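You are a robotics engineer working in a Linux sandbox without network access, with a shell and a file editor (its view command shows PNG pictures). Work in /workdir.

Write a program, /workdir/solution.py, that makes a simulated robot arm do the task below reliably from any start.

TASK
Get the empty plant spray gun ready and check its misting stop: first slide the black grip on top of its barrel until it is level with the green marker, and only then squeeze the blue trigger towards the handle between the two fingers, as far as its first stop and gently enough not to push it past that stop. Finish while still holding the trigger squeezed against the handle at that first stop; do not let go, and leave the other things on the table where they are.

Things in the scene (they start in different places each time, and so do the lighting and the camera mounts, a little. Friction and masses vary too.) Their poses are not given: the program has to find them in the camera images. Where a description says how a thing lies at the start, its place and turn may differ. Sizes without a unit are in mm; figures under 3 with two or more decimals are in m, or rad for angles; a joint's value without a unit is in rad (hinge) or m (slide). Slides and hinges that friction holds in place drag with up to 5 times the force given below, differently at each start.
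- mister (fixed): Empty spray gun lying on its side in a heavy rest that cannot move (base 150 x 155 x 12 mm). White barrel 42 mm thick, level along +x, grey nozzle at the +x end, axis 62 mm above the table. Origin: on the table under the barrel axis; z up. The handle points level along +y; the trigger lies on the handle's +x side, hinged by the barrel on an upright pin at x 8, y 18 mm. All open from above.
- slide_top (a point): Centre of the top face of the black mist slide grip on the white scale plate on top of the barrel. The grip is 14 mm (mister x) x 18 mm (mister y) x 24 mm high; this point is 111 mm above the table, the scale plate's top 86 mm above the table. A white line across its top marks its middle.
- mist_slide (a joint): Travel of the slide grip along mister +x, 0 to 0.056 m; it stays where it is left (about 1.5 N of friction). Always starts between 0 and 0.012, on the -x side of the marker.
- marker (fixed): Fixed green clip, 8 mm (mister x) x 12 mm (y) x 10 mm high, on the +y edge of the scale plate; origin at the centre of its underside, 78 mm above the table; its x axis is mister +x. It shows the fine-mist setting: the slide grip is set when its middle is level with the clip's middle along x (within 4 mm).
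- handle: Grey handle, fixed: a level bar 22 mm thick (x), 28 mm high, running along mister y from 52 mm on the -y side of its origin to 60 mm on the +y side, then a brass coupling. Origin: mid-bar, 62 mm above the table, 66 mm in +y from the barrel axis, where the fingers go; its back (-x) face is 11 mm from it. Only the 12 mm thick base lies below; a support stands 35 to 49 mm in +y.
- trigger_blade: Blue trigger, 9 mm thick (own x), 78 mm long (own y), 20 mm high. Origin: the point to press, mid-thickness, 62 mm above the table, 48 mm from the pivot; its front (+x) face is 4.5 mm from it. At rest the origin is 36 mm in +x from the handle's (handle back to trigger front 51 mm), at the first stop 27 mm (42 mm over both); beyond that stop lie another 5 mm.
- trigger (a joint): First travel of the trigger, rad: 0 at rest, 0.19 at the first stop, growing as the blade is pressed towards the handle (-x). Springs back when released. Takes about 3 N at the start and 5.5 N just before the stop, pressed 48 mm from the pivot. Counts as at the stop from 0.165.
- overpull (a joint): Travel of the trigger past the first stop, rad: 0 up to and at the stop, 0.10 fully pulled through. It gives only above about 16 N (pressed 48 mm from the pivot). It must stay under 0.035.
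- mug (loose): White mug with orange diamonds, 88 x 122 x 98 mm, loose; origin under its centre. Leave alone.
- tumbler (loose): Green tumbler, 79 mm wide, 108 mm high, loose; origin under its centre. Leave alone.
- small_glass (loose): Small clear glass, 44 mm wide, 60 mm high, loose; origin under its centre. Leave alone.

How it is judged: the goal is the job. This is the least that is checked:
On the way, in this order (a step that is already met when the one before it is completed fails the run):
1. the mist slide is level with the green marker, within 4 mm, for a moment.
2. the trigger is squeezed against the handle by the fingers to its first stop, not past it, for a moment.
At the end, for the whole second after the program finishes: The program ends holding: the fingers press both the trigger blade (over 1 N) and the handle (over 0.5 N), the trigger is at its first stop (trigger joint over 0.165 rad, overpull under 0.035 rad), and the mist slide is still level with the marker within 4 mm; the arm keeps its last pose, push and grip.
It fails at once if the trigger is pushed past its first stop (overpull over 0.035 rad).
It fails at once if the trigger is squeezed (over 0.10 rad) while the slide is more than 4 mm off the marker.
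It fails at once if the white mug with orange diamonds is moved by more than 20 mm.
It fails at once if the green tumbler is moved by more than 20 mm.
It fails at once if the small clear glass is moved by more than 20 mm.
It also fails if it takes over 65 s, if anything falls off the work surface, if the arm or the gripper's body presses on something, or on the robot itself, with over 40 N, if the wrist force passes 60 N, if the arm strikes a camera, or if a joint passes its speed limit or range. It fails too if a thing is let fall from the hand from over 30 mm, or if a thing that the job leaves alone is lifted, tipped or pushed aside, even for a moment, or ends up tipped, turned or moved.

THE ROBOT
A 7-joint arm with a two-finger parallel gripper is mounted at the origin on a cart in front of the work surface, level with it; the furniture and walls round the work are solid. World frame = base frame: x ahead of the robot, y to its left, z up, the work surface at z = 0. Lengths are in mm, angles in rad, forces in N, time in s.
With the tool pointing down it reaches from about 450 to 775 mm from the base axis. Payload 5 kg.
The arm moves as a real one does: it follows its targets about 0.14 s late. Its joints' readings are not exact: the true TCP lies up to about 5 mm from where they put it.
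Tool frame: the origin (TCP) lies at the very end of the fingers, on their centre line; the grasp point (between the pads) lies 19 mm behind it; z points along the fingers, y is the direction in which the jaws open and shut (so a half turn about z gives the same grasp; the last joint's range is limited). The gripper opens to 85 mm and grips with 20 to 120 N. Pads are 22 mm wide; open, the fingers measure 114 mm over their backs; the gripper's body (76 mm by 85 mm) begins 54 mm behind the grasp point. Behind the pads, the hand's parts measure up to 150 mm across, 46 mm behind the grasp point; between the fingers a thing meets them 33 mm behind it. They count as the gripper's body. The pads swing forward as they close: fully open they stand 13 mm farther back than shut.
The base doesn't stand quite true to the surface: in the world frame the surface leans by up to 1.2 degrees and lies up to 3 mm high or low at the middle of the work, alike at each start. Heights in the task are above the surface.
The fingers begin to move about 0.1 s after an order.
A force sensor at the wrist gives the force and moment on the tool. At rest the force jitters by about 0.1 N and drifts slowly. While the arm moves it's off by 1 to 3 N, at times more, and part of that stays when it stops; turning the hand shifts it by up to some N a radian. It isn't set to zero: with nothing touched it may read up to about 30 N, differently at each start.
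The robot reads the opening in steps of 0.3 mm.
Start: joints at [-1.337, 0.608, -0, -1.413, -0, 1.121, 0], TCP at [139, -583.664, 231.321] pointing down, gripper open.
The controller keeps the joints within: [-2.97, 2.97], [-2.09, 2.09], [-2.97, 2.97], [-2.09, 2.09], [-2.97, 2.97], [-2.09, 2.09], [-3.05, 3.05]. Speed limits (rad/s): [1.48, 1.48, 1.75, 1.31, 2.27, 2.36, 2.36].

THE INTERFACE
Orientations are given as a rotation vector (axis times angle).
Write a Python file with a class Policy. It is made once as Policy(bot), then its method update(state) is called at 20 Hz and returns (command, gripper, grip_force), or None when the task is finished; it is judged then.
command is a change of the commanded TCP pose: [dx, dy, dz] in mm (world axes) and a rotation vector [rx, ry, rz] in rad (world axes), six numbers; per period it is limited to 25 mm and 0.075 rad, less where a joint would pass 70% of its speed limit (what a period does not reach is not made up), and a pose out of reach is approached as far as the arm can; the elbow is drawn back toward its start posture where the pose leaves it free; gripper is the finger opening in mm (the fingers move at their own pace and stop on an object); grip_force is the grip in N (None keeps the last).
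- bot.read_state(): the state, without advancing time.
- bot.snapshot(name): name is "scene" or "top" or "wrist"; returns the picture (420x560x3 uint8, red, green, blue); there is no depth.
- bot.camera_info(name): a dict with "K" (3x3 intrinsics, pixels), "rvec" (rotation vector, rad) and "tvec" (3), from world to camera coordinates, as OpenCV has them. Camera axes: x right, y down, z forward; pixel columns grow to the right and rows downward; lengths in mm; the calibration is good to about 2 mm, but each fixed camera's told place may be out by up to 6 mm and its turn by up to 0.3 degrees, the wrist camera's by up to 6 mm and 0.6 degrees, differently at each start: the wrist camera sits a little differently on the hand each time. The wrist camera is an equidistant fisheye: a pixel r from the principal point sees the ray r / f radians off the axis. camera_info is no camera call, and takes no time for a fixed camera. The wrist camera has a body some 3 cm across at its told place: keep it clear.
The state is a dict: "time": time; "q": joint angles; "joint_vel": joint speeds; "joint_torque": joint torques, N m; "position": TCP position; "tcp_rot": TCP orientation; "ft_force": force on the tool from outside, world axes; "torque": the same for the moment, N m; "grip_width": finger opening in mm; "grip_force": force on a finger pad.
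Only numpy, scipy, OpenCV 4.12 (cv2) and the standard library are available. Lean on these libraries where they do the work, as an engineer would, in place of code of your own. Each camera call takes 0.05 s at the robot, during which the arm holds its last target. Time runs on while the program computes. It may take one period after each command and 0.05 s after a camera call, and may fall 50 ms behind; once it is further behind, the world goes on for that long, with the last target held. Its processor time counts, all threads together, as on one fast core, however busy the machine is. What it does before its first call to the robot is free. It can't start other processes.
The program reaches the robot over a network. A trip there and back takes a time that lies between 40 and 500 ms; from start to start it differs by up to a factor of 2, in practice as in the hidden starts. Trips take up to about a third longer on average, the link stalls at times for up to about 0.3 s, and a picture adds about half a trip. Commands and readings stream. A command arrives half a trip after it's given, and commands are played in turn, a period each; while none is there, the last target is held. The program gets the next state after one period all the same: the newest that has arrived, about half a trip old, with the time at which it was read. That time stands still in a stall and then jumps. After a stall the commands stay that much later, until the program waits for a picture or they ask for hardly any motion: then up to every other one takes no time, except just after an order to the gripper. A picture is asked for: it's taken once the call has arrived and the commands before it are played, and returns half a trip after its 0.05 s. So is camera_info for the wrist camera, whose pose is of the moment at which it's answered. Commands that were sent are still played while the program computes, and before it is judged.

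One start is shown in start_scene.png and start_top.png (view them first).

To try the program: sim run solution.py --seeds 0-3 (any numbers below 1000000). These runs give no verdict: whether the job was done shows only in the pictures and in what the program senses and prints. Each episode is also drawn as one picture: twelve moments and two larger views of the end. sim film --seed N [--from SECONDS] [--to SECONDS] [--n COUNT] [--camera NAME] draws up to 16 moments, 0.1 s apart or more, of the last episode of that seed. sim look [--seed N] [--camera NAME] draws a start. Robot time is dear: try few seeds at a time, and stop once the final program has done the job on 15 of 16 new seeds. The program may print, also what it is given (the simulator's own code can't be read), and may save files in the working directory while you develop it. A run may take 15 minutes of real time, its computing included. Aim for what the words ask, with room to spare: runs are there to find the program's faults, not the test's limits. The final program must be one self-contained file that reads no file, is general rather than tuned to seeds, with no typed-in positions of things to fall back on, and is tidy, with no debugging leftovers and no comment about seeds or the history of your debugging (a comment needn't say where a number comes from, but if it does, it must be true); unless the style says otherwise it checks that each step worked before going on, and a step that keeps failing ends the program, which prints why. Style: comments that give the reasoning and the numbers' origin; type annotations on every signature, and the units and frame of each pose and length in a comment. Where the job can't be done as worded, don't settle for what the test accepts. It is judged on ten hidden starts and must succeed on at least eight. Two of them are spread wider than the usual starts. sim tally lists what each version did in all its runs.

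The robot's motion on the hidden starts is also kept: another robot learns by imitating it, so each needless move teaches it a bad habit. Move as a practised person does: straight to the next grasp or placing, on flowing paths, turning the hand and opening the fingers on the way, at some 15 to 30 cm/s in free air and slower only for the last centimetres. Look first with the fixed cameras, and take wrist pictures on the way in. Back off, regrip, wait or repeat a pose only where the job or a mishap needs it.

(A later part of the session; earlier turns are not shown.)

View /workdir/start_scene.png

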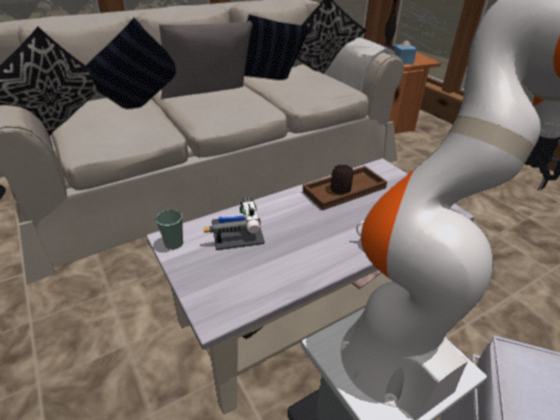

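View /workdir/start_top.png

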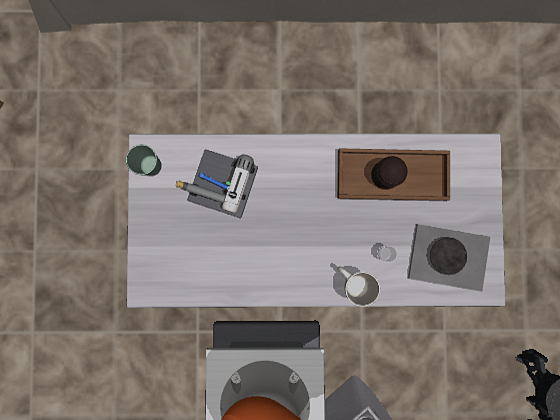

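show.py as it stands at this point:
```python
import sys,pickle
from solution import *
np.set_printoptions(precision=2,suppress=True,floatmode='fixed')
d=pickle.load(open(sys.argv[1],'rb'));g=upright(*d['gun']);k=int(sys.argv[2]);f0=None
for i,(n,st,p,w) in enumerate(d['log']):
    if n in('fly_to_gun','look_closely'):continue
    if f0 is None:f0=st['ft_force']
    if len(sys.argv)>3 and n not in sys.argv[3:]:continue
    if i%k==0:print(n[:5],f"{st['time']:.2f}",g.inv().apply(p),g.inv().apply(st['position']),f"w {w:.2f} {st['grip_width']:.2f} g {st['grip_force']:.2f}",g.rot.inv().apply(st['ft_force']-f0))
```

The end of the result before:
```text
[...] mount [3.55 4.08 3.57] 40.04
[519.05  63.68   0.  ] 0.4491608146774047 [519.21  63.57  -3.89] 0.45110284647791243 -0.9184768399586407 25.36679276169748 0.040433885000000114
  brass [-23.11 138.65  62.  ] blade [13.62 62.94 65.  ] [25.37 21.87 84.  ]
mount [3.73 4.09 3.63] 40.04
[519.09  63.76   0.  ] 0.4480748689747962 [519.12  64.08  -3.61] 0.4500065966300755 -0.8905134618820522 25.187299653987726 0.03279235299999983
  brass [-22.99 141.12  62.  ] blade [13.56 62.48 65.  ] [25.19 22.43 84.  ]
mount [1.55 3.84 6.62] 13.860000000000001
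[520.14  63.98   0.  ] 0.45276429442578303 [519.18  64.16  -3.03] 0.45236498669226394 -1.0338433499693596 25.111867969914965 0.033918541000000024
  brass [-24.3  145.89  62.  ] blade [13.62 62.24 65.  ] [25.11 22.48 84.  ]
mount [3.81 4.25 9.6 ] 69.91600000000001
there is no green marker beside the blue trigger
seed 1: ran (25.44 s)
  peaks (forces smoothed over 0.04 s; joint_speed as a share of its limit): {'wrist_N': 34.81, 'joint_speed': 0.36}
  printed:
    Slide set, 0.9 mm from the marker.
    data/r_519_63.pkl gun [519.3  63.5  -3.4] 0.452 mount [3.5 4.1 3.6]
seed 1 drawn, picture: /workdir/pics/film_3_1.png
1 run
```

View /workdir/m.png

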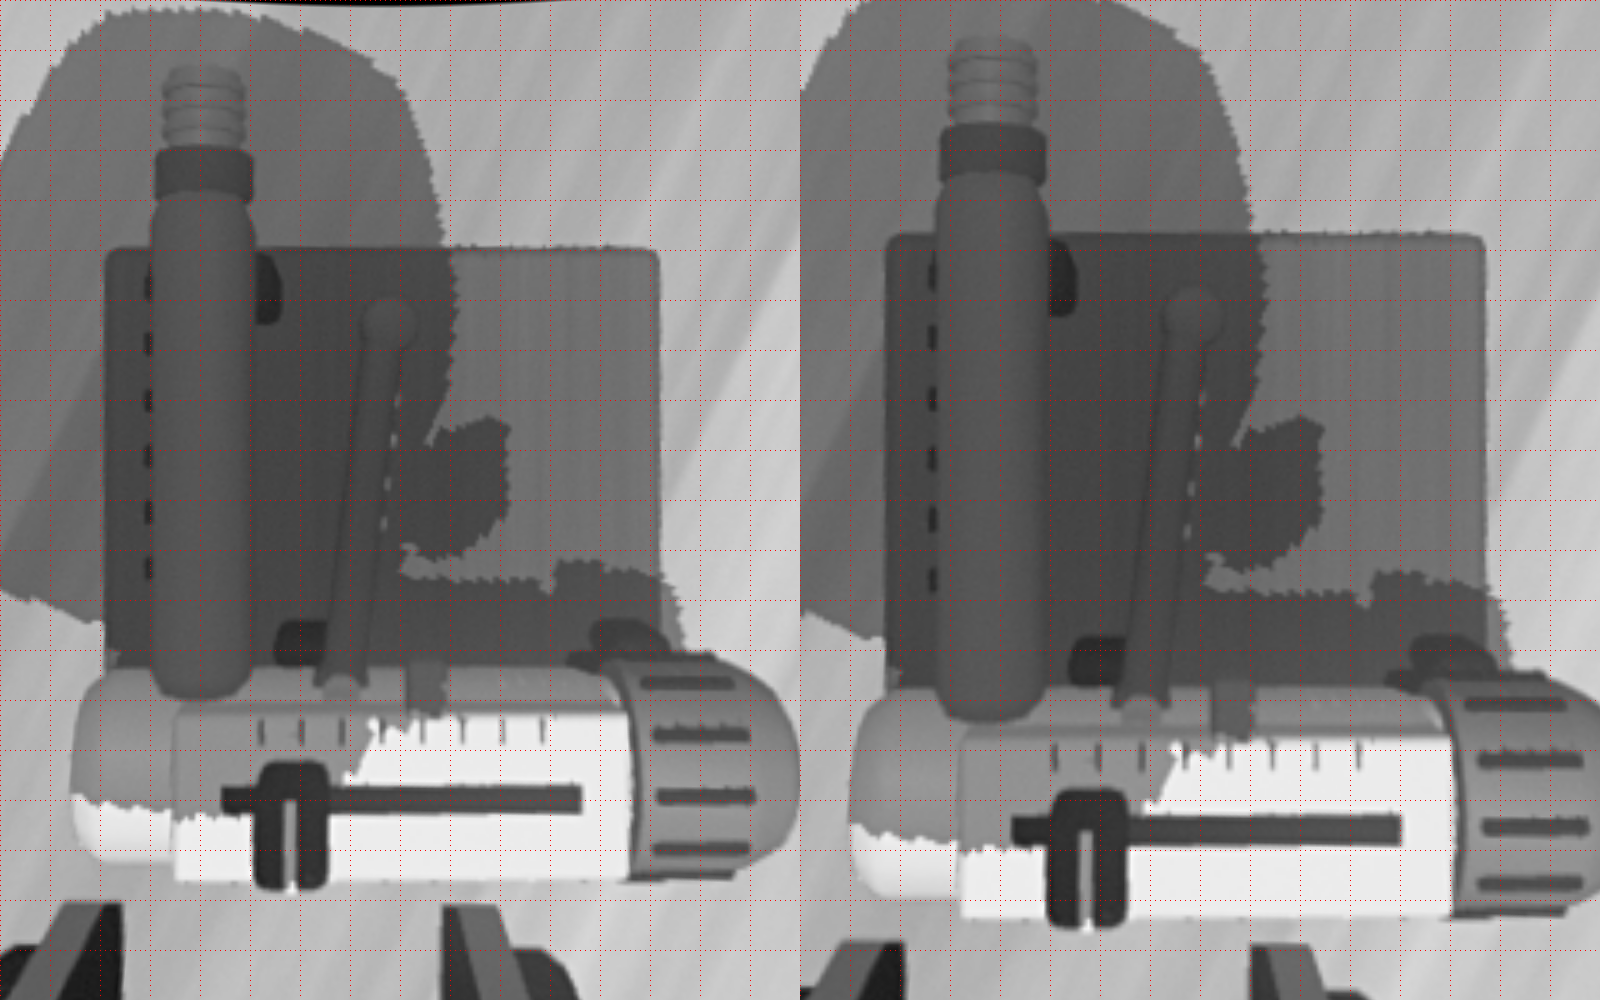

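```bash
cd /workdir; python3 show.py data/r_519_63.pkl 2
```

View /workdir/pics/film_3_1.png

```text
set_s 3.92 [  0.43   4.16 168.33] [ -5.78  -4.21 170.10] w 40.00 40.04 g 0.00 [0.00 0.00 0.00]
set_s 4.43 [  0.37   3.95 166.63] [  0.43   4.17 168.44] w 40.00 40.04 g 0.00 [ 0.22 -2.41  1.72]
set_s 4.55 [  0.19   3.26 160.79] [  0.44   4.17 168.44] w 40.00 40.04 g 0.00 [ 0.19 -2.37  1.63]
set_s 4.64 [ -0.09   2.19 150.06] [  0.41   4.12 168.40] w 40.00 40.04 g 0.00 [ 0.17 -2.49  1.68]
set_s 4.76 [ -0.36   1.16 136.36] [  0.43   4.09 167.98] w 40.00 40.04 g 0.00 [ 0.34 -2.73  1.94]
set_s 4.86 [ -0.54   0.46 122.16] [  0.41   3.97 166.77] w 40.00 40.04 g 0.00 [ 0.47 -2.04  2.51]
set_s 4.96 [ -0.63   0.11 109.56] [  0.35   3.49 162.90] w 37.05 40.04 g 0.00 [-1.02 -2.67  2.65]
set_s 5.05 [ -0.66   0.01 101.12] [  0.22   2.70 155.47] w 33.37 40.04 g 0.00 [-0.89 -2.04  2.56]
set_s 5.14 [-0.66  0.00 97.59] [ -0.03   1.83 144.76] w 29.68 40.04 g 0.00 [ 0.27 -3.19  2.86]
set_s 5.23 [-0.66  0.00 97.00] [ -0.24   1.00 132.57] w 26.00 40.04 g 0.00 [ 1.36 -1.42  1.17]
set_s 5.36 [-0.66  0.00 97.00] [ -0.51   0.38 116.14] w 19.60 37.27 g 0.00 [-0.41 -3.57  1.32]
set_s 5.46 [-0.66  0.00 97.00] [ -0.68   0.13 106.07] w 13.20 33.57 g 0.00 [ 0.12 -2.59  0.73]
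set_s 5.51 [-0.66  0.00 97.00] [ -0.70   0.12 102.60] w 10.00 31.72 g 0.00 [ 0.24 -2.54  1.01]
set_s 5.64 [-0.51  0.00 97.00] [-0.77  0.08 98.07] w 10.00 26.80 g 0.00 [ 0.57 -2.40  1.06]
set_s 5.74 [ 1.60  0.00 97.00] [-0.73  0.07 97.25] w 10.00 21.56 g 0.00 [ 0.11 -2.08  1.48]
set_s 5.86 [ 6.58  0.00 97.00] [-0.66  0.02 97.06] w 10.00 13.86 g 6.47 [ 3.90 -2.17  4.03]
set_s 5.93 [12.37  0.00 97.00] [-0.58  0.01 97.10] w 10.00 13.55 g 21.14 [ 0.22 -1.93  4.94]
set_s 6.04 [18.17  0.00 97.00] [-0.57  0.02 97.07] w 10.00 13.55 g 21.27 [-1.27 -1.72  6.07]
set_s 6.14 [23.14  0.00 97.00] [ 0.09  0.02 97.04] w 10.00 13.55 g 21.84 [-6.24 -0.61 10.29]
set_s 6.25 [25.25  0.00 97.00] [ 3.69  0.02 97.03] w 10.00 13.55 g 21.68 [-6.03 -0.08  9.65]
set_s 6.35 [25.41  0.00 97.00] [ 8.76  0.03 97.00] w 10.00 13.55 g 21.58 [-6.57 -0.64  7.58]
set_s 6.45 [25.41  0.00 97.00] [14.32  0.05 96.99] w 10.00 13.55 g 21.47 [-5.61 -1.13  6.72]
reach 6.98 [25.41  0.00 97.00] [24.86  0.08 96.93] w 26.00 13.55 g 21.17 [-5.82 -1.20  4.91]
reach 7.08 [25.41  0.09 97.04] [24.89  0.15 96.90] w 30.90 13.55 g 21.20 [-5.64 -0.29  5.66]
reach 7.17 [25.40  1.66 97.71] [24.89  0.17 96.90] w 40.69 13.55 g 21.21 [-5.69 -0.38  5.47]
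reach 7.28 [25.21  7.07 99.93] [24.87  0.08 96.90] w 50.49 13.55 g 21.20 [-5.65 -0.98  5.34]
reach 7.38 [ 24.13  17.06 103.68] [25.38  0.01 97.00] w 60.29 24.95 g 0.00 [ 0.20 -2.34  1.98]
reach 7.43 [ 20.93  29.74 107.53] [25.39  0.01 96.98] w 70.08 25.87 g 0.00 [ 0.40 -2.49  2.01]
reach 7.58 [ 14.55  42.22 109.71] [25.34  1.12 97.48] w 74.00 39.12 g 0.00 [-0.10 -2.96  1.63]
reach 7.68 [  4.71  52.39 109.11] [25.12  5.48 99.22] w 74.00 49.59 g 0.00 [-0.43 -4.50  1.87]
reach 7.78 [ -5.38  60.86 104.05] [ 24.48  12.80 102.02] w 74.00 58.83 g 0.00 [ 0.09 -3.74  2.70]
reach 7.88 [-11.03  65.60  92.25] [ 22.25  23.89 105.63] w 74.00 68.68 g 0.00 [ 0.75 -2.12  1.81]
reach 7.97 [-11.50  66.00  78.05] [ 17.88  35.06 108.22] w 74.00 73.92 g 0.00 [ 1.88 -1.87  2.57]
reach 8.04 [-11.50  66.00  64.39] [ 12.28  43.65 109.04] w 74.00 73.92 g 0.00 [ 0.01 -1.05  1.56]
reach 8.17 [-11.50  66.00  53.66] [  0.67  55.62 106.18] w 74.00 73.92 g 0.00 [ 0.05 -2.60  2.71]
reach 8.25 [-11.50  66.00  47.80] [-5.85 61.37 99.69] w 74.00 73.92 g 0.00 [-1.76 -0.76  2.66]
reach 8.38 [-11.50  66.00  46.10] [-10.25  65.11  84.60] w 74.00 73.92 g 0.00 [-0.38 -2.08  3.92]
squee 8.48 [-11.50  66.00  46.00] [-11.09  65.79  70.22] w 74.00 73.92 g 0.00 [ 0.81 -1.86  0.33]
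squee 8.57 [-11.50  66.00  46.00] [-11.42  65.98  59.54] w 74.00 73.92 g 0.00 [ 0.96 -2.30  0.53]
squee 8.67 [-11.50  66.00  46.00] [-11.51  66.00  52.12] w 74.00 73.92 g 0.00 [-0.29 -1.72  0.41]
squee 8.78 [-11.50  66.00  46.00] [-11.58  66.04  47.71] w 74.00 73.92 g 0.00 [ 0.25 -2.52  1.04]
squee 8.88 [-11.50  66.00  46.00] [-11.54  66.02  46.43] w 74.00 73.92 g 0.00 [ 0.04 -2.44  1.76]
squee 8.97 [-11.50  66.00  46.00] [-11.53  66.01  46.11] w 74.00 73.92 g 0.00 [ 0.11 -2.43  1.87]
squee 9.08 [-11.50  66.00  46.00] [-11.53  66.02  46.01] w 74.00 73.92 g 0.00 [ 0.11 -2.29  1.80]
squee 9.18 [-11.50  66.00  46.00] [-11.52  65.99  46.01] w 74.00 73.92 g 0.00 [ 0.23 -2.45  1.86]
squee 9.28 [-11.50  66.00  46.00] [-11.51  66.00  46.00] w 74.00 73.92 g 0.00 [ 0.13 -2.26  1.80]
squee 9.38 [-11.50  66.00  46.00] [-11.52  65.99  45.99] w 73.00 73.92 g 0.00 [-0.07 -2.30  1.95]
squee 9.48 [-11.50  66.00  46.00] [-11.52  65.99  45.98] w 72.00 73.92 g 0.00 [ 0.23 -2.18  1.93]
squee 9.58 [-11.50  66.00  46.00] [-11.52  66.00  45.99] w 71.00 73.92 g 0.00 [ 0.04 -2.31  1.76]
squee 9.66 [-11.50  66.00  46.00] [-11.48  66.00  46.01] w 70.00 73.92 g 0.00 [-0.15 -2.33  1.98]
squee 9.73 [-11.50  66.00  46.00] [-11.53  66.00  45.98] w 69.00 73.61 g 0.00 [ 0.16 -2.31  1.94]
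squee 9.84 [-11.50  66.00  46.00] [-11.51  66.00  46.01] w 68.00 72.38 g 0.00 [ 0.17 -2.28  1.95]
squee 9.97 [-11.50  66.00  46.00] [-11.50  65.99  46.00] w 67.00 71.15 g 0.00 [ 0.09 -2.33  1.86]
squee 10.07 [-11.50  66.00  46.00] [-11.50  66.02  46.01] w 66.00 69.92 g 0.00 [ 0.15 -2.39  1.93]
squee 10.18 [-11.50  66.00  46.00] [-11.50  66.00  45.99] w 65.00 68.99 g 0.00 [ 0.20 -2.20  2.01]
squee 10.28 [-11.50  66.00  46.00] [-11.50  65.98  46.01] w 64.00 68.07 g 0.00 [ 0.26 -2.39  1.73]
squee 10.37 [-11.50  66.00  46.00] [-11.50  66.01  46.00] w 63.00 67.14 g 0.00 [ 0.05 -2.26  1.74]
squee 10.45 [-11.50  66.00  46.00] [-11.50  66.00  46.00] w 62.00 66.22 g 0.00 [ 0.30 -2.21  1.91]
squee 10.57 [-11.50  66.00  46.00] [-11.53  65.97  45.99] w 61.00 64.99 g 0.00 [ 0.16 -2.33  1.74]
squee 10.65 [-11.50  66.00  46.00] [-11.52  65.99  46.01] w 60.00 64.37 g 0.00 [ 0.19 -2.29  2.07]
squee 10.78 [-11.50  66.00  46.00] [-11.43  66.00  46.02] w 59.00 63.14 g 0.48 [ 1.45 -1.68  2.11]
squee 10.87 [-11.50  66.00  46.00] [-11.27  66.00  46.07] w 58.00 62.22 g 1.27 [ 2.58 -1.21  3.10]
squee 10.98 [-11.50  66.00  46.00] [-11.15  66.07  46.11] w 57.00 60.98 g 1.34 [ 3.11 -0.78  4.39]
squee 11.06 [-11.50  66.00  46.00] [-11.11  66.05  46.13] w 56.00 60.37 g 1.41 [ 3.14 -0.92  4.37]
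squee 11.18 [-11.50  66.00  46.00] [-11.12  66.02  46.13] w 55.00 59.14 g 1.41 [ 3.15 -1.42  4.65]
squee 11.28 [-11.50  66.00  46.00] [-11.09  66.05  46.14] w 54.00 58.21 g 1.45 [ 3.23 -1.41  4.65]
squee 11.38 [-11.50  66.00  46.00] [-11.07  66.02  46.16] w 53.00 56.98 g 1.50 [ 3.49 -1.39  5.17]
squee 11.47 [-11.50  66.00  46.00] [-11.07  66.01  46.16] w 52.00 56.06 g 1.55 [ 3.22 -1.51  5.08]
squee 11.58 [-11.50  66.00  46.00] [-11.04  66.03  46.17] w 51.00 55.13 g 1.60 [ 3.70 -1.40  5.35]
squee 11.63 [-11.50  66.00  46.00] [-11.02  66.03  46.17] w 50.00 54.52 g 1.62 [ 3.57 -1.18  5.37]
squee 11.78 [-11.50  66.00  46.00] [-11.02  66.02  46.19] w 49.00 53.28 g 1.70 [ 3.79 -1.31  5.44]
squee 11.88 [-11.50  66.00  46.00] [-11.01  66.02  46.19] w 48.00 52.05 g 1.75 [ 3.75 -1.37  5.46]
squee 11.97 [-11.50  66.00  46.00] [-11.01  66.03  46.19] w 47.00 51.13 g 1.80 [ 3.68 -1.34  5.50]
squee 12.07 [-11.50  66.00  46.00] [-10.97  66.03  46.20] w 46.86 50.20 g 1.84 [ 4.01 -1.78  5.54]
squee 12.18 [-11.50  66.00  46.00] [-10.99  66.01  46.20] w 46.72 49.28 g 1.92 [ 3.92 -0.85  5.90]
squee 12.26 [-11.50  66.00  46.00] [-10.96  66.00  46.20] w 46.58 48.36 g 2.01 [ 4.30 -1.19  5.88]
squee 12.38 [-11.50  66.00  46.00] [-10.91  66.05  46.21] w 46.44 47.12 g 2.24 [ 4.65 -1.35  6.05]
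squee 12.48 [-11.50  66.00  46.00] [-10.86  66.03  46.25] w 46.30 46.82 g 2.32 [ 4.70 -1.10  6.55]
squee 12.57 [-11.50  66.00  46.00] [-10.85  66.03  46.25] w 46.16 46.82 g 2.39 [ 5.03 -0.97  6.76]
squee 12.64 [-11.50  66.00  46.00] [-10.86  66.03  46.24] w 46.02 46.82 g 2.42 [ 4.93 -0.95  6.75]
squee 12.77 [-11.50  66.00  46.00] [-10.83  66.04  46.24] w 45.88 46.51 g 2.54 [ 5.13 -0.87  7.16]
squee 12.88 [-11.50  66.00  46.00] [-10.79  66.04  46.27] w 45.74 46.51 g 2.61 [ 5.53 -0.84  7.25]
squee 12.98 [-11.50  66.00  46.00] [-10.79  66.04  46.26] w 45.60 46.20 g 2.68 [ 5.65 -0.73  7.26]
squee 13.06 [-11.50  66.00  46.00] [-10.76  66.06  46.27] w 45.46 46.20 g 2.74 [ 5.46 -0.60  7.56]
squee 13.18 [-11.50  66.00  46.00] [-10.73  66.06  46.28] w 45.32 45.89 g 2.81 [ 5.90 -0.45  7.73]
squee 13.26 [-11.50  66.00  46.00] [-10.72  66.06  46.30] w 45.18 45.89 g 2.86 [ 5.89 -0.33  7.83]
squee 13.38 [-11.50  66.00  46.00] [-10.70  66.04  46.31] w 45.04 45.58 g 2.90 [ 6.10 -0.09  8.11]
squee 13.48 [-11.50  66.00  46.00] [-10.68  66.07  46.31] w 44.90 45.58 g 2.94 [ 5.95 -0.42  8.27]
squee 13.55 [-11.50  66.00  46.00] [-10.70  66.04  46.31] w 44.76 45.58 g 2.96 [ 6.17 -0.62  7.10]
squee 13.68 [-11.50  66.00  46.00] [-10.69  66.07  46.30] w 44.62 45.28 g 3.01 [ 6.34 -0.57  7.35]
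squee 13.78 [-11.50  66.00  46.00] [-10.69  66.04  46.29] w 44.48 45.28 g 3.04 [ 6.20 -0.38  7.61]
squee 13.83 [-11.50  66.00  46.00] [-10.70  66.04  46.29] w 44.34 44.97 g 3.05 [ 6.33 -0.60  7.69]
squee 13.98 [-11.50  66.00  46.00] [-10.68  66.05  46.30] w 44.20 44.97 g 3.09 [ 6.41 -0.21  8.13]
squee 14.07 [-11.50  66.00  46.00] [-10.65  66.07  46.30] w 44.06 44.66 g 3.12 [ 6.34 -0.20  8.27]
squee 14.18 [-11.50  66.00  46.00] [-10.63  66.06  46.33] w 43.92 44.66 g 3.30 [ 6.25 -0.08  8.58]
squee 14.28 [-11.50  66.00  46.00] [-10.68  66.09  46.33] w 43.78 44.35 g 3.67 [5.65 0.09 9.35]
squee 14.38 [-11.50  66.00  46.00] [-10.73  66.05  46.33] w 43.64 44.35 g 4.08 [ 4.91  0.18 10.64]
squee 14.48 [-11.50  66.00  46.00] [-10.78  66.10  46.30] w 43.50 44.04 g 4.19 [4.68 0.14 9.45]
squee 14.57 [-11.50  66.00  46.00] [-10.80  66.07  46.32] w 43.36 44.04 g 4.65 [ 4.06  0.08 10.77]
squee 14.68 [-11.50  66.00  46.00] [-10.86  66.08  46.31] w 43.22 44.04 g 5.01 [ 3.40  0.03 11.69]
squee 14.76 [-11.50  66.00  46.00] [-10.89  66.07  46.33] w 43.08 43.74 g 5.49 [ 2.96  0.25 12.86]
squee 14.88 [-11.50  66.00  46.00] [-10.96  66.08  46.32] w 42.94 43.74 g 5.85 [ 2.21  0.10 14.03]
squee 14.97 [-11.50  66.00  46.00] [-11.01  66.08  46.33] w 42.80 43.43 g 6.31 [ 1.45  0.10 14.97]
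squee 15.05 [-11.50  66.00  46.00] [-11.03  66.09  46.33] w 42.66 43.43 g 6.13 [ 1.50  0.28 13.21]
squee 15.18 [-11.50  66.00  46.00] [-11.11  66.08  46.32] w 42.52 43.12 g 6.83 [ 0.37  0.02 15.42]
squee 15.28 [-11.50  66.00  46.00] [-11.14  66.08  46.33] w 42.38 43.12 g 7.25 [-0.31  0.38 15.64]
squee 15.38 [-11.50  66.00  46.00] [-11.20  66.07  46.32] w 42.24 43.12 g 7.66 [-0.86 -0.06 17.54]
squee 15.47 [-11.50  66.00  46.00] [-11.24  66.09  46.33] w 42.10 42.81 g 8.21 [-1.97  0.08 19.13]
squee 15.53 [-11.50  66.00  46.00] [-11.31  66.09  46.31] w 41.96 42.81 g 8.20 [-1.84  0.26 17.80]
squee 15.68 [-11.50  66.00  46.00] [-11.37  66.10  46.34] w 41.82 42.50 g 8.91 [-3.06  0.41 20.49]
squee 15.78 [-11.50  66.00  46.00] [-11.39  66.08  46.35] w 41.68 42.50 g 10.95 [-3.37  0.34 21.78]
squee 15.87 [-11.50  66.00  46.00] [-11.39  66.08  46.36] w 41.68 42.50 g 12.05 [-3.72  0.19 22.33]
squee 15.98 [-11.50  66.00  46.00] [-11.42  66.13  46.37] w 41.68 42.20 g 14.82 [-4.55  0.39 24.52]
squee 16.08 [-11.50  66.00  46.00] [-11.44  66.09  46.39] w 41.68 42.20 g 17.01 [-5.08  0.28 25.63]
squee 16.18 [-11.50  66.00  46.00] [-11.45  66.10  46.38] w 41.68 42.20 g 17.18 [-4.60  0.52 25.15]
squee 16.27 [-11.50  66.00  46.00] [-11.47  66.08  46.37] w 41.68 42.20 g 17.19 [-4.72  0.37 25.12]
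squee 16.37 [-11.50  66.00  46.00] [-11.46  66.12  46.37] w 41.68 42.20 g 17.19 [-4.83  0.38 25.13]
squee 16.48 [-11.50  66.00  46.00] [-11.46  66.09  46.39] w 41.68 42.20 g 17.19 [-4.77  0.47 25.06]
squee 16.58 [-11.50  66.00  46.00] [-11.45  66.10  46.39] w 41.68 42.20 g 17.19 [-4.72  0.42 24.90]
squee 16.64 [-11.50  66.00  46.00] [-11.44  66.11  46.38] w 41.68 42.20 g 17.20 [-4.47  0.33 24.94]
squee 16.78 [-11.50  66.00  46.00] [-11.46  66.10  46.37] w 41.68 42.20 g 17.20 [-4.92  0.51 24.96]
squee 16.83 [-11.49  66.00  46.00] [-11.44  66.10  46.39] w 41.68 42.20 g 17.20 [-4.78  0.42 24.76]
squee 16.98 [-11.43  66.00  46.00] [-11.45  66.11  46.38] w 41.68 42.20 g 17.21 [-4.66  0.38 24.69]
squee 17.08 [-11.32  66.00  46.00] [-11.47  66.09  46.38] w 41.68 42.20 g 17.21 [-4.84  0.41 25.04]
squee 17.18 [-11.17  66.00  46.00] [-11.47  66.10  46.38] w 41.68 42.20 g 17.21 [-4.73  0.51 24.73]
squee 17.27 [-11.03  66.00  46.00] [-11.46  66.10  46.38] w 41.68 42.20 g 17.26 [-4.83  0.43 24.92]
squee 17.38 [-10.88  66.00  46.00] [-11.46  66.10  46.39] w 41.68 42.20 g 17.53 [-5.65  0.76 25.78]
squee 17.45 [-10.77  66.00  46.00] [-11.48  66.13  46.37] w 41.68 42.20 g 17.82 [-6.63  0.72 27.08]
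squee 17.58 [-10.71  66.00  46.00] [-11.46  66.12  46.36] w 41.68 42.20 g 18.41 [-8.24  0.40 28.57]
squee 17.68 [-10.70  66.00  46.00] [-11.43  66.11  46.35] w 41.68 42.20 g 18.87 [-10.00   0.51  29.93]
squee 17.77 [-10.70  66.00  46.00] [-11.38  66.11  46.37] w 41.68 42.20 g 19.32 [-11.09   0.49  31.45]
squee 17.88 [-10.70  66.00  46.00] [-11.37  66.09  46.35] w 41.68 42.20 g 19.89 [-12.51   0.41  33.18]
squee 17.95 [-10.70  66.00  46.00] [-11.34  66.13  46.36] w 41.68 42.20 g 20.06 [-13.01   0.58  33.35]
squee 18.06 [-10.70  66.00  46.00] [-11.36  66.10  46.34] w 41.68 42.20 g 20.16 [-13.13   0.45  33.72]
squee 18.17 [-10.70  66.00  46.00] [-11.38  66.12  46.34] w 41.68 42.20 g 20.18 [-13.39   0.48  33.73]
squee 18.27 [-10.70  66.00  46.00] [-11.40  66.10  46.32] w 41.68 42.20 g 20.19 [-13.29   0.37  33.59]
squee 18.37 [-10.70  66.00  46.00] [-11.36  66.11  46.35] w 41.68 42.20 g 20.19 [-13.27   0.42  33.92]
squee 18.45 [-10.71  66.00  46.00] [-11.38  66.11  46.34] w 41.68 42.20 g 20.19 [-13.51   0.74  33.65]
squee 18.57 [-10.77  66.00  46.00] [-11.38  66.11  46.34] w 41.68 42.20 g 20.18 [-13.43   0.63  33.77]
squee 18.68 [-10.88  66.00  46.00] [-11.38  66.14  46.34] w 41.68 42.20 g 20.18 [-13.46   0.49  33.42]
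squee 18.77 [-11.03  66.00  46.00] [-11.38  66.12  46.34] w 41.68 42.20 g 20.18 [-13.45   0.44  33.61]
squee 18.88 [-11.17  66.00  46.00] [-11.35  66.10  46.35] w 41.68 42.20 g 20.08 [-13.14   0.51  33.44]
squee 18.96 [-11.32  66.00  46.00] [-11.33  66.13  46.36] w 41.68 42.20 g 19.86 [-12.48   0.31  32.77]
squee 19.08 [-11.46  66.00  46.00] [-11.37  66.11  46.35] w 41.68 42.20 g 19.29 [-11.08   0.49  31.33]
squee 19.18 [-11.61  66.00  46.00] [-11.38  66.11  46.35] w 41.68 42.20 g 18.83 [-9.88  0.51 30.02]
squee 19.28 [-11.75  66.00  46.00] [-11.38  66.09  46.37] w 41.68 42.20 g 18.28 [-8.24  0.61 28.08]
squee 19.38 [-11.90  66.00  46.00] [-11.45  66.10  46.36] w 41.68 42.20 g 17.83 [-6.97  0.43 26.89]
squee 19.48 [-12.05  66.00  46.00] [-11.44  66.12  46.37] w 41.68 42.20 g 17.32 [-5.31  0.32 25.03]
squee 19.58 [-12.18  66.00  46.00] [-11.48  66.11  46.38] w 41.68 42.20 g 17.32 [-3.86  0.56 24.15]
squee 19.68 [-12.27  66.00  46.00] [-11.51  66.11  46.39] w 41.68 42.20 g 17.46 [-2.83  0.76 23.14]
squee 19.76 [-12.30  66.00  46.00] [-11.52  66.11  46.41] w 41.68 42.20 g 17.60 [-1.47  0.70 22.09]
squee 19.83 [-12.30  66.00  46.00] [-11.57  66.11  46.40] w 41.68 42.20 g 17.71 [-0.51  0.69 21.04]
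squee 19.98 [-12.30  66.00  46.00] [-11.57  66.12  46.43] w 41.68 42.20 g 17.93 [ 1.11  0.75 19.63]
squee 20.07 [-12.30  66.00  46.00] [-11.61  66.10  46.45] w 41.68 42.20 g 18.04 [ 1.98  0.76 18.86]
squee 20.18 [-12.30  66.00  46.00] [-11.62  66.14  46.43] w 41.68 42.20 g 18.09 [ 2.47  0.70 18.36]
squee 20.27 [-12.30  66.00  46.00] [-11.64  66.11  46.43] w 41.68 42.20 g 18.10 [ 2.75  0.99 18.54]
squee 20.38 [-12.30  66.00  46.00] [-11.62  66.11  46.44] w 41.68 42.20 g 18.11 [ 2.93  0.73 18.59]
squee 20.48 [-12.30  66.00  46.00] [-11.61  66.12  46.45] w 41.68 42.20 g 18.12 [ 2.71  0.84 18.16]
squee 20.54 [-12.30  66.00  46.00] [-11.63  66.11  46.43] w 41.68 42.20 g 18.12 [ 2.71  0.90 18.49]
squee 20.67 [-12.27  66.00  46.00] [-11.63  66.11  46.44] w 41.68 42.20 g 18.12 [ 2.81  0.88 18.04]
squee 20.76 [-12.18  66.00  46.00] [-11.63  66.15  46.45] w 41.68 42.20 g 18.12 [ 2.68  0.87 18.46]
squee 20.88 [-12.05  66.00  46.00] [-11.61  66.11  46.45] w 41.68 42.20 g 18.13 [ 2.69  0.81 18.41]
squee 20.98 [-11.90  66.00  46.00] [-11.63  66.12  46.45] w 41.68 42.20 g 18.14 [ 2.79  0.73 18.37]
squee 21.08 [-11.75  66.00  46.00] [-11.64  66.11  46.44] w 41.68 42.20 g 18.27 [ 2.18  0.92 18.70]
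squee 21.17 [-11.62  66.00  46.00] [-11.64  66.12  46.42] w 41.68 42.20 g 18.52 [ 1.36  0.98 19.77]
squee 21.26 [-11.53  66.00  46.00] [-11.62  66.12  46.43] w 41.68 42.20 g 18.86 [ 0.27  0.83 20.76]
squee 21.38 [-11.50  66.00  46.00] [-11.60  66.12  46.41] w 41.68 42.20 g 19.36 [-1.56  0.64 22.54]
squee 21.48 [-11.50  66.00  46.00] [-11.57  66.11  46.40] w 41.68 42.20 g 19.80 [-2.92  0.87 23.91]
squee 21.56 [-11.50  66.00  46.00] [-11.53  66.12  46.41] w 41.68 42.20 g 20.12 [-4.03  0.73 25.13]
squee 21.68 [-11.50  66.00  46.00] [-11.54  66.12  46.41] w 41.68 42.20 g 20.51 [-5.10  0.74 26.50]
squee 21.77 [-11.50  66.00  46.00] [-11.54  66.12  46.40] w 41.68 42.20 g 20.63 [-5.69  0.79 26.85]
squee 21.88 [-11.50  66.00  46.00] [-11.51  66.10  46.40] w 41.68 42.20 g 20.68 [-5.66  0.78 26.88]
squee 21.96 [-11.50  66.00  46.00] [-11.54  66.12  46.39] w 41.68 42.20 g 20.69 [-5.80  0.67 26.88]
squee 22.08 [-11.50  66.00  46.00] [-11.53  66.15  46.40] w 41.68 42.20 g 20.70 [-5.77  0.80 26.72]
end 22.18 [-11.50  66.00  46.00] [-11.53  66.12  46.40] w 41.68 42.20 g 20.71 [-5.74  0.73 27.01]
end 22.27 [-11.50  66.00  46.00] [-11.52  66.12  46.39] w 41.68 42.20 g 20.71 [-5.71  0.43 26.85]
end 22.38 [-11.50  66.00  46.00] [-11.53  66.11  46.40] w 41.68 42.20 g 20.71 [-6.04  0.30 27.00]
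end 22.48 [-11.50  66.00  46.00] [-11.54  66.09  46.40] w 41.68 42.20 g 20.72 [-5.67  0.63 26.87]
end 22.57 [-11.50  66.00  46.00] [-11.52  66.08  46.40] w 41.68 42.20 g 20.72 [-5.83  0.68 26.91]
end 22.67 [-11.50  66.00  46.00] [-11.53  66.09  46.39] w 41.68 42.20 g 20.73 [-5.77  0.31 26.85]
end 22.77 [-11.50  66.00  46.00] [-11.53  66.11  46.39] w 41.68 42.20 g 20.72 [-5.81  0.41 26.95]
end 22.88 [-11.50  66.00  46.00] [-11.52  66.12  46.40] w 41.68 42.20 g 20.72 [-5.74  0.45 27.00]
end 22.97 [-11.50  66.00  46.00] [-11.52  66.10  46.39] w 41.68 42.20 g 20.72 [-5.91  0.48 26.77]
end 23.07 [-11.50  66.00  46.00] [-11.54  66.09  46.40] w 41.68 42.20 g 20.72 [-5.59  0.59 26.76]
end 23.18 [-11.50  66.00  46.00] [-11.53  66.12  46.39] w 41.68 42.20 g 20.72 [-5.81  0.42 26.85]
end 23.27 [-11.50  66.00  46.00] [-11.54  66.09  46.39] w 41.68 42.20 g 20.72 [-5.97  0.37 26.89]
end 23.38 [-11.50  66.00  46.00] [-11.55  66.12  46.37] w 41.68 42.20 g 20.72 [-5.90  0.31 26.96]
end 23.47 [-11.50  66.00  46.00] [-11.52  66.11  46.41] w 41.68 42.20 g 20.72 [-5.90  0.42 27.03]
end 23.57 [-11.50  66.00  46.00] [-11.52  66.10  46.40] w 41.68 42.20 g 20.72 [-5.70  0.26 26.90]
```

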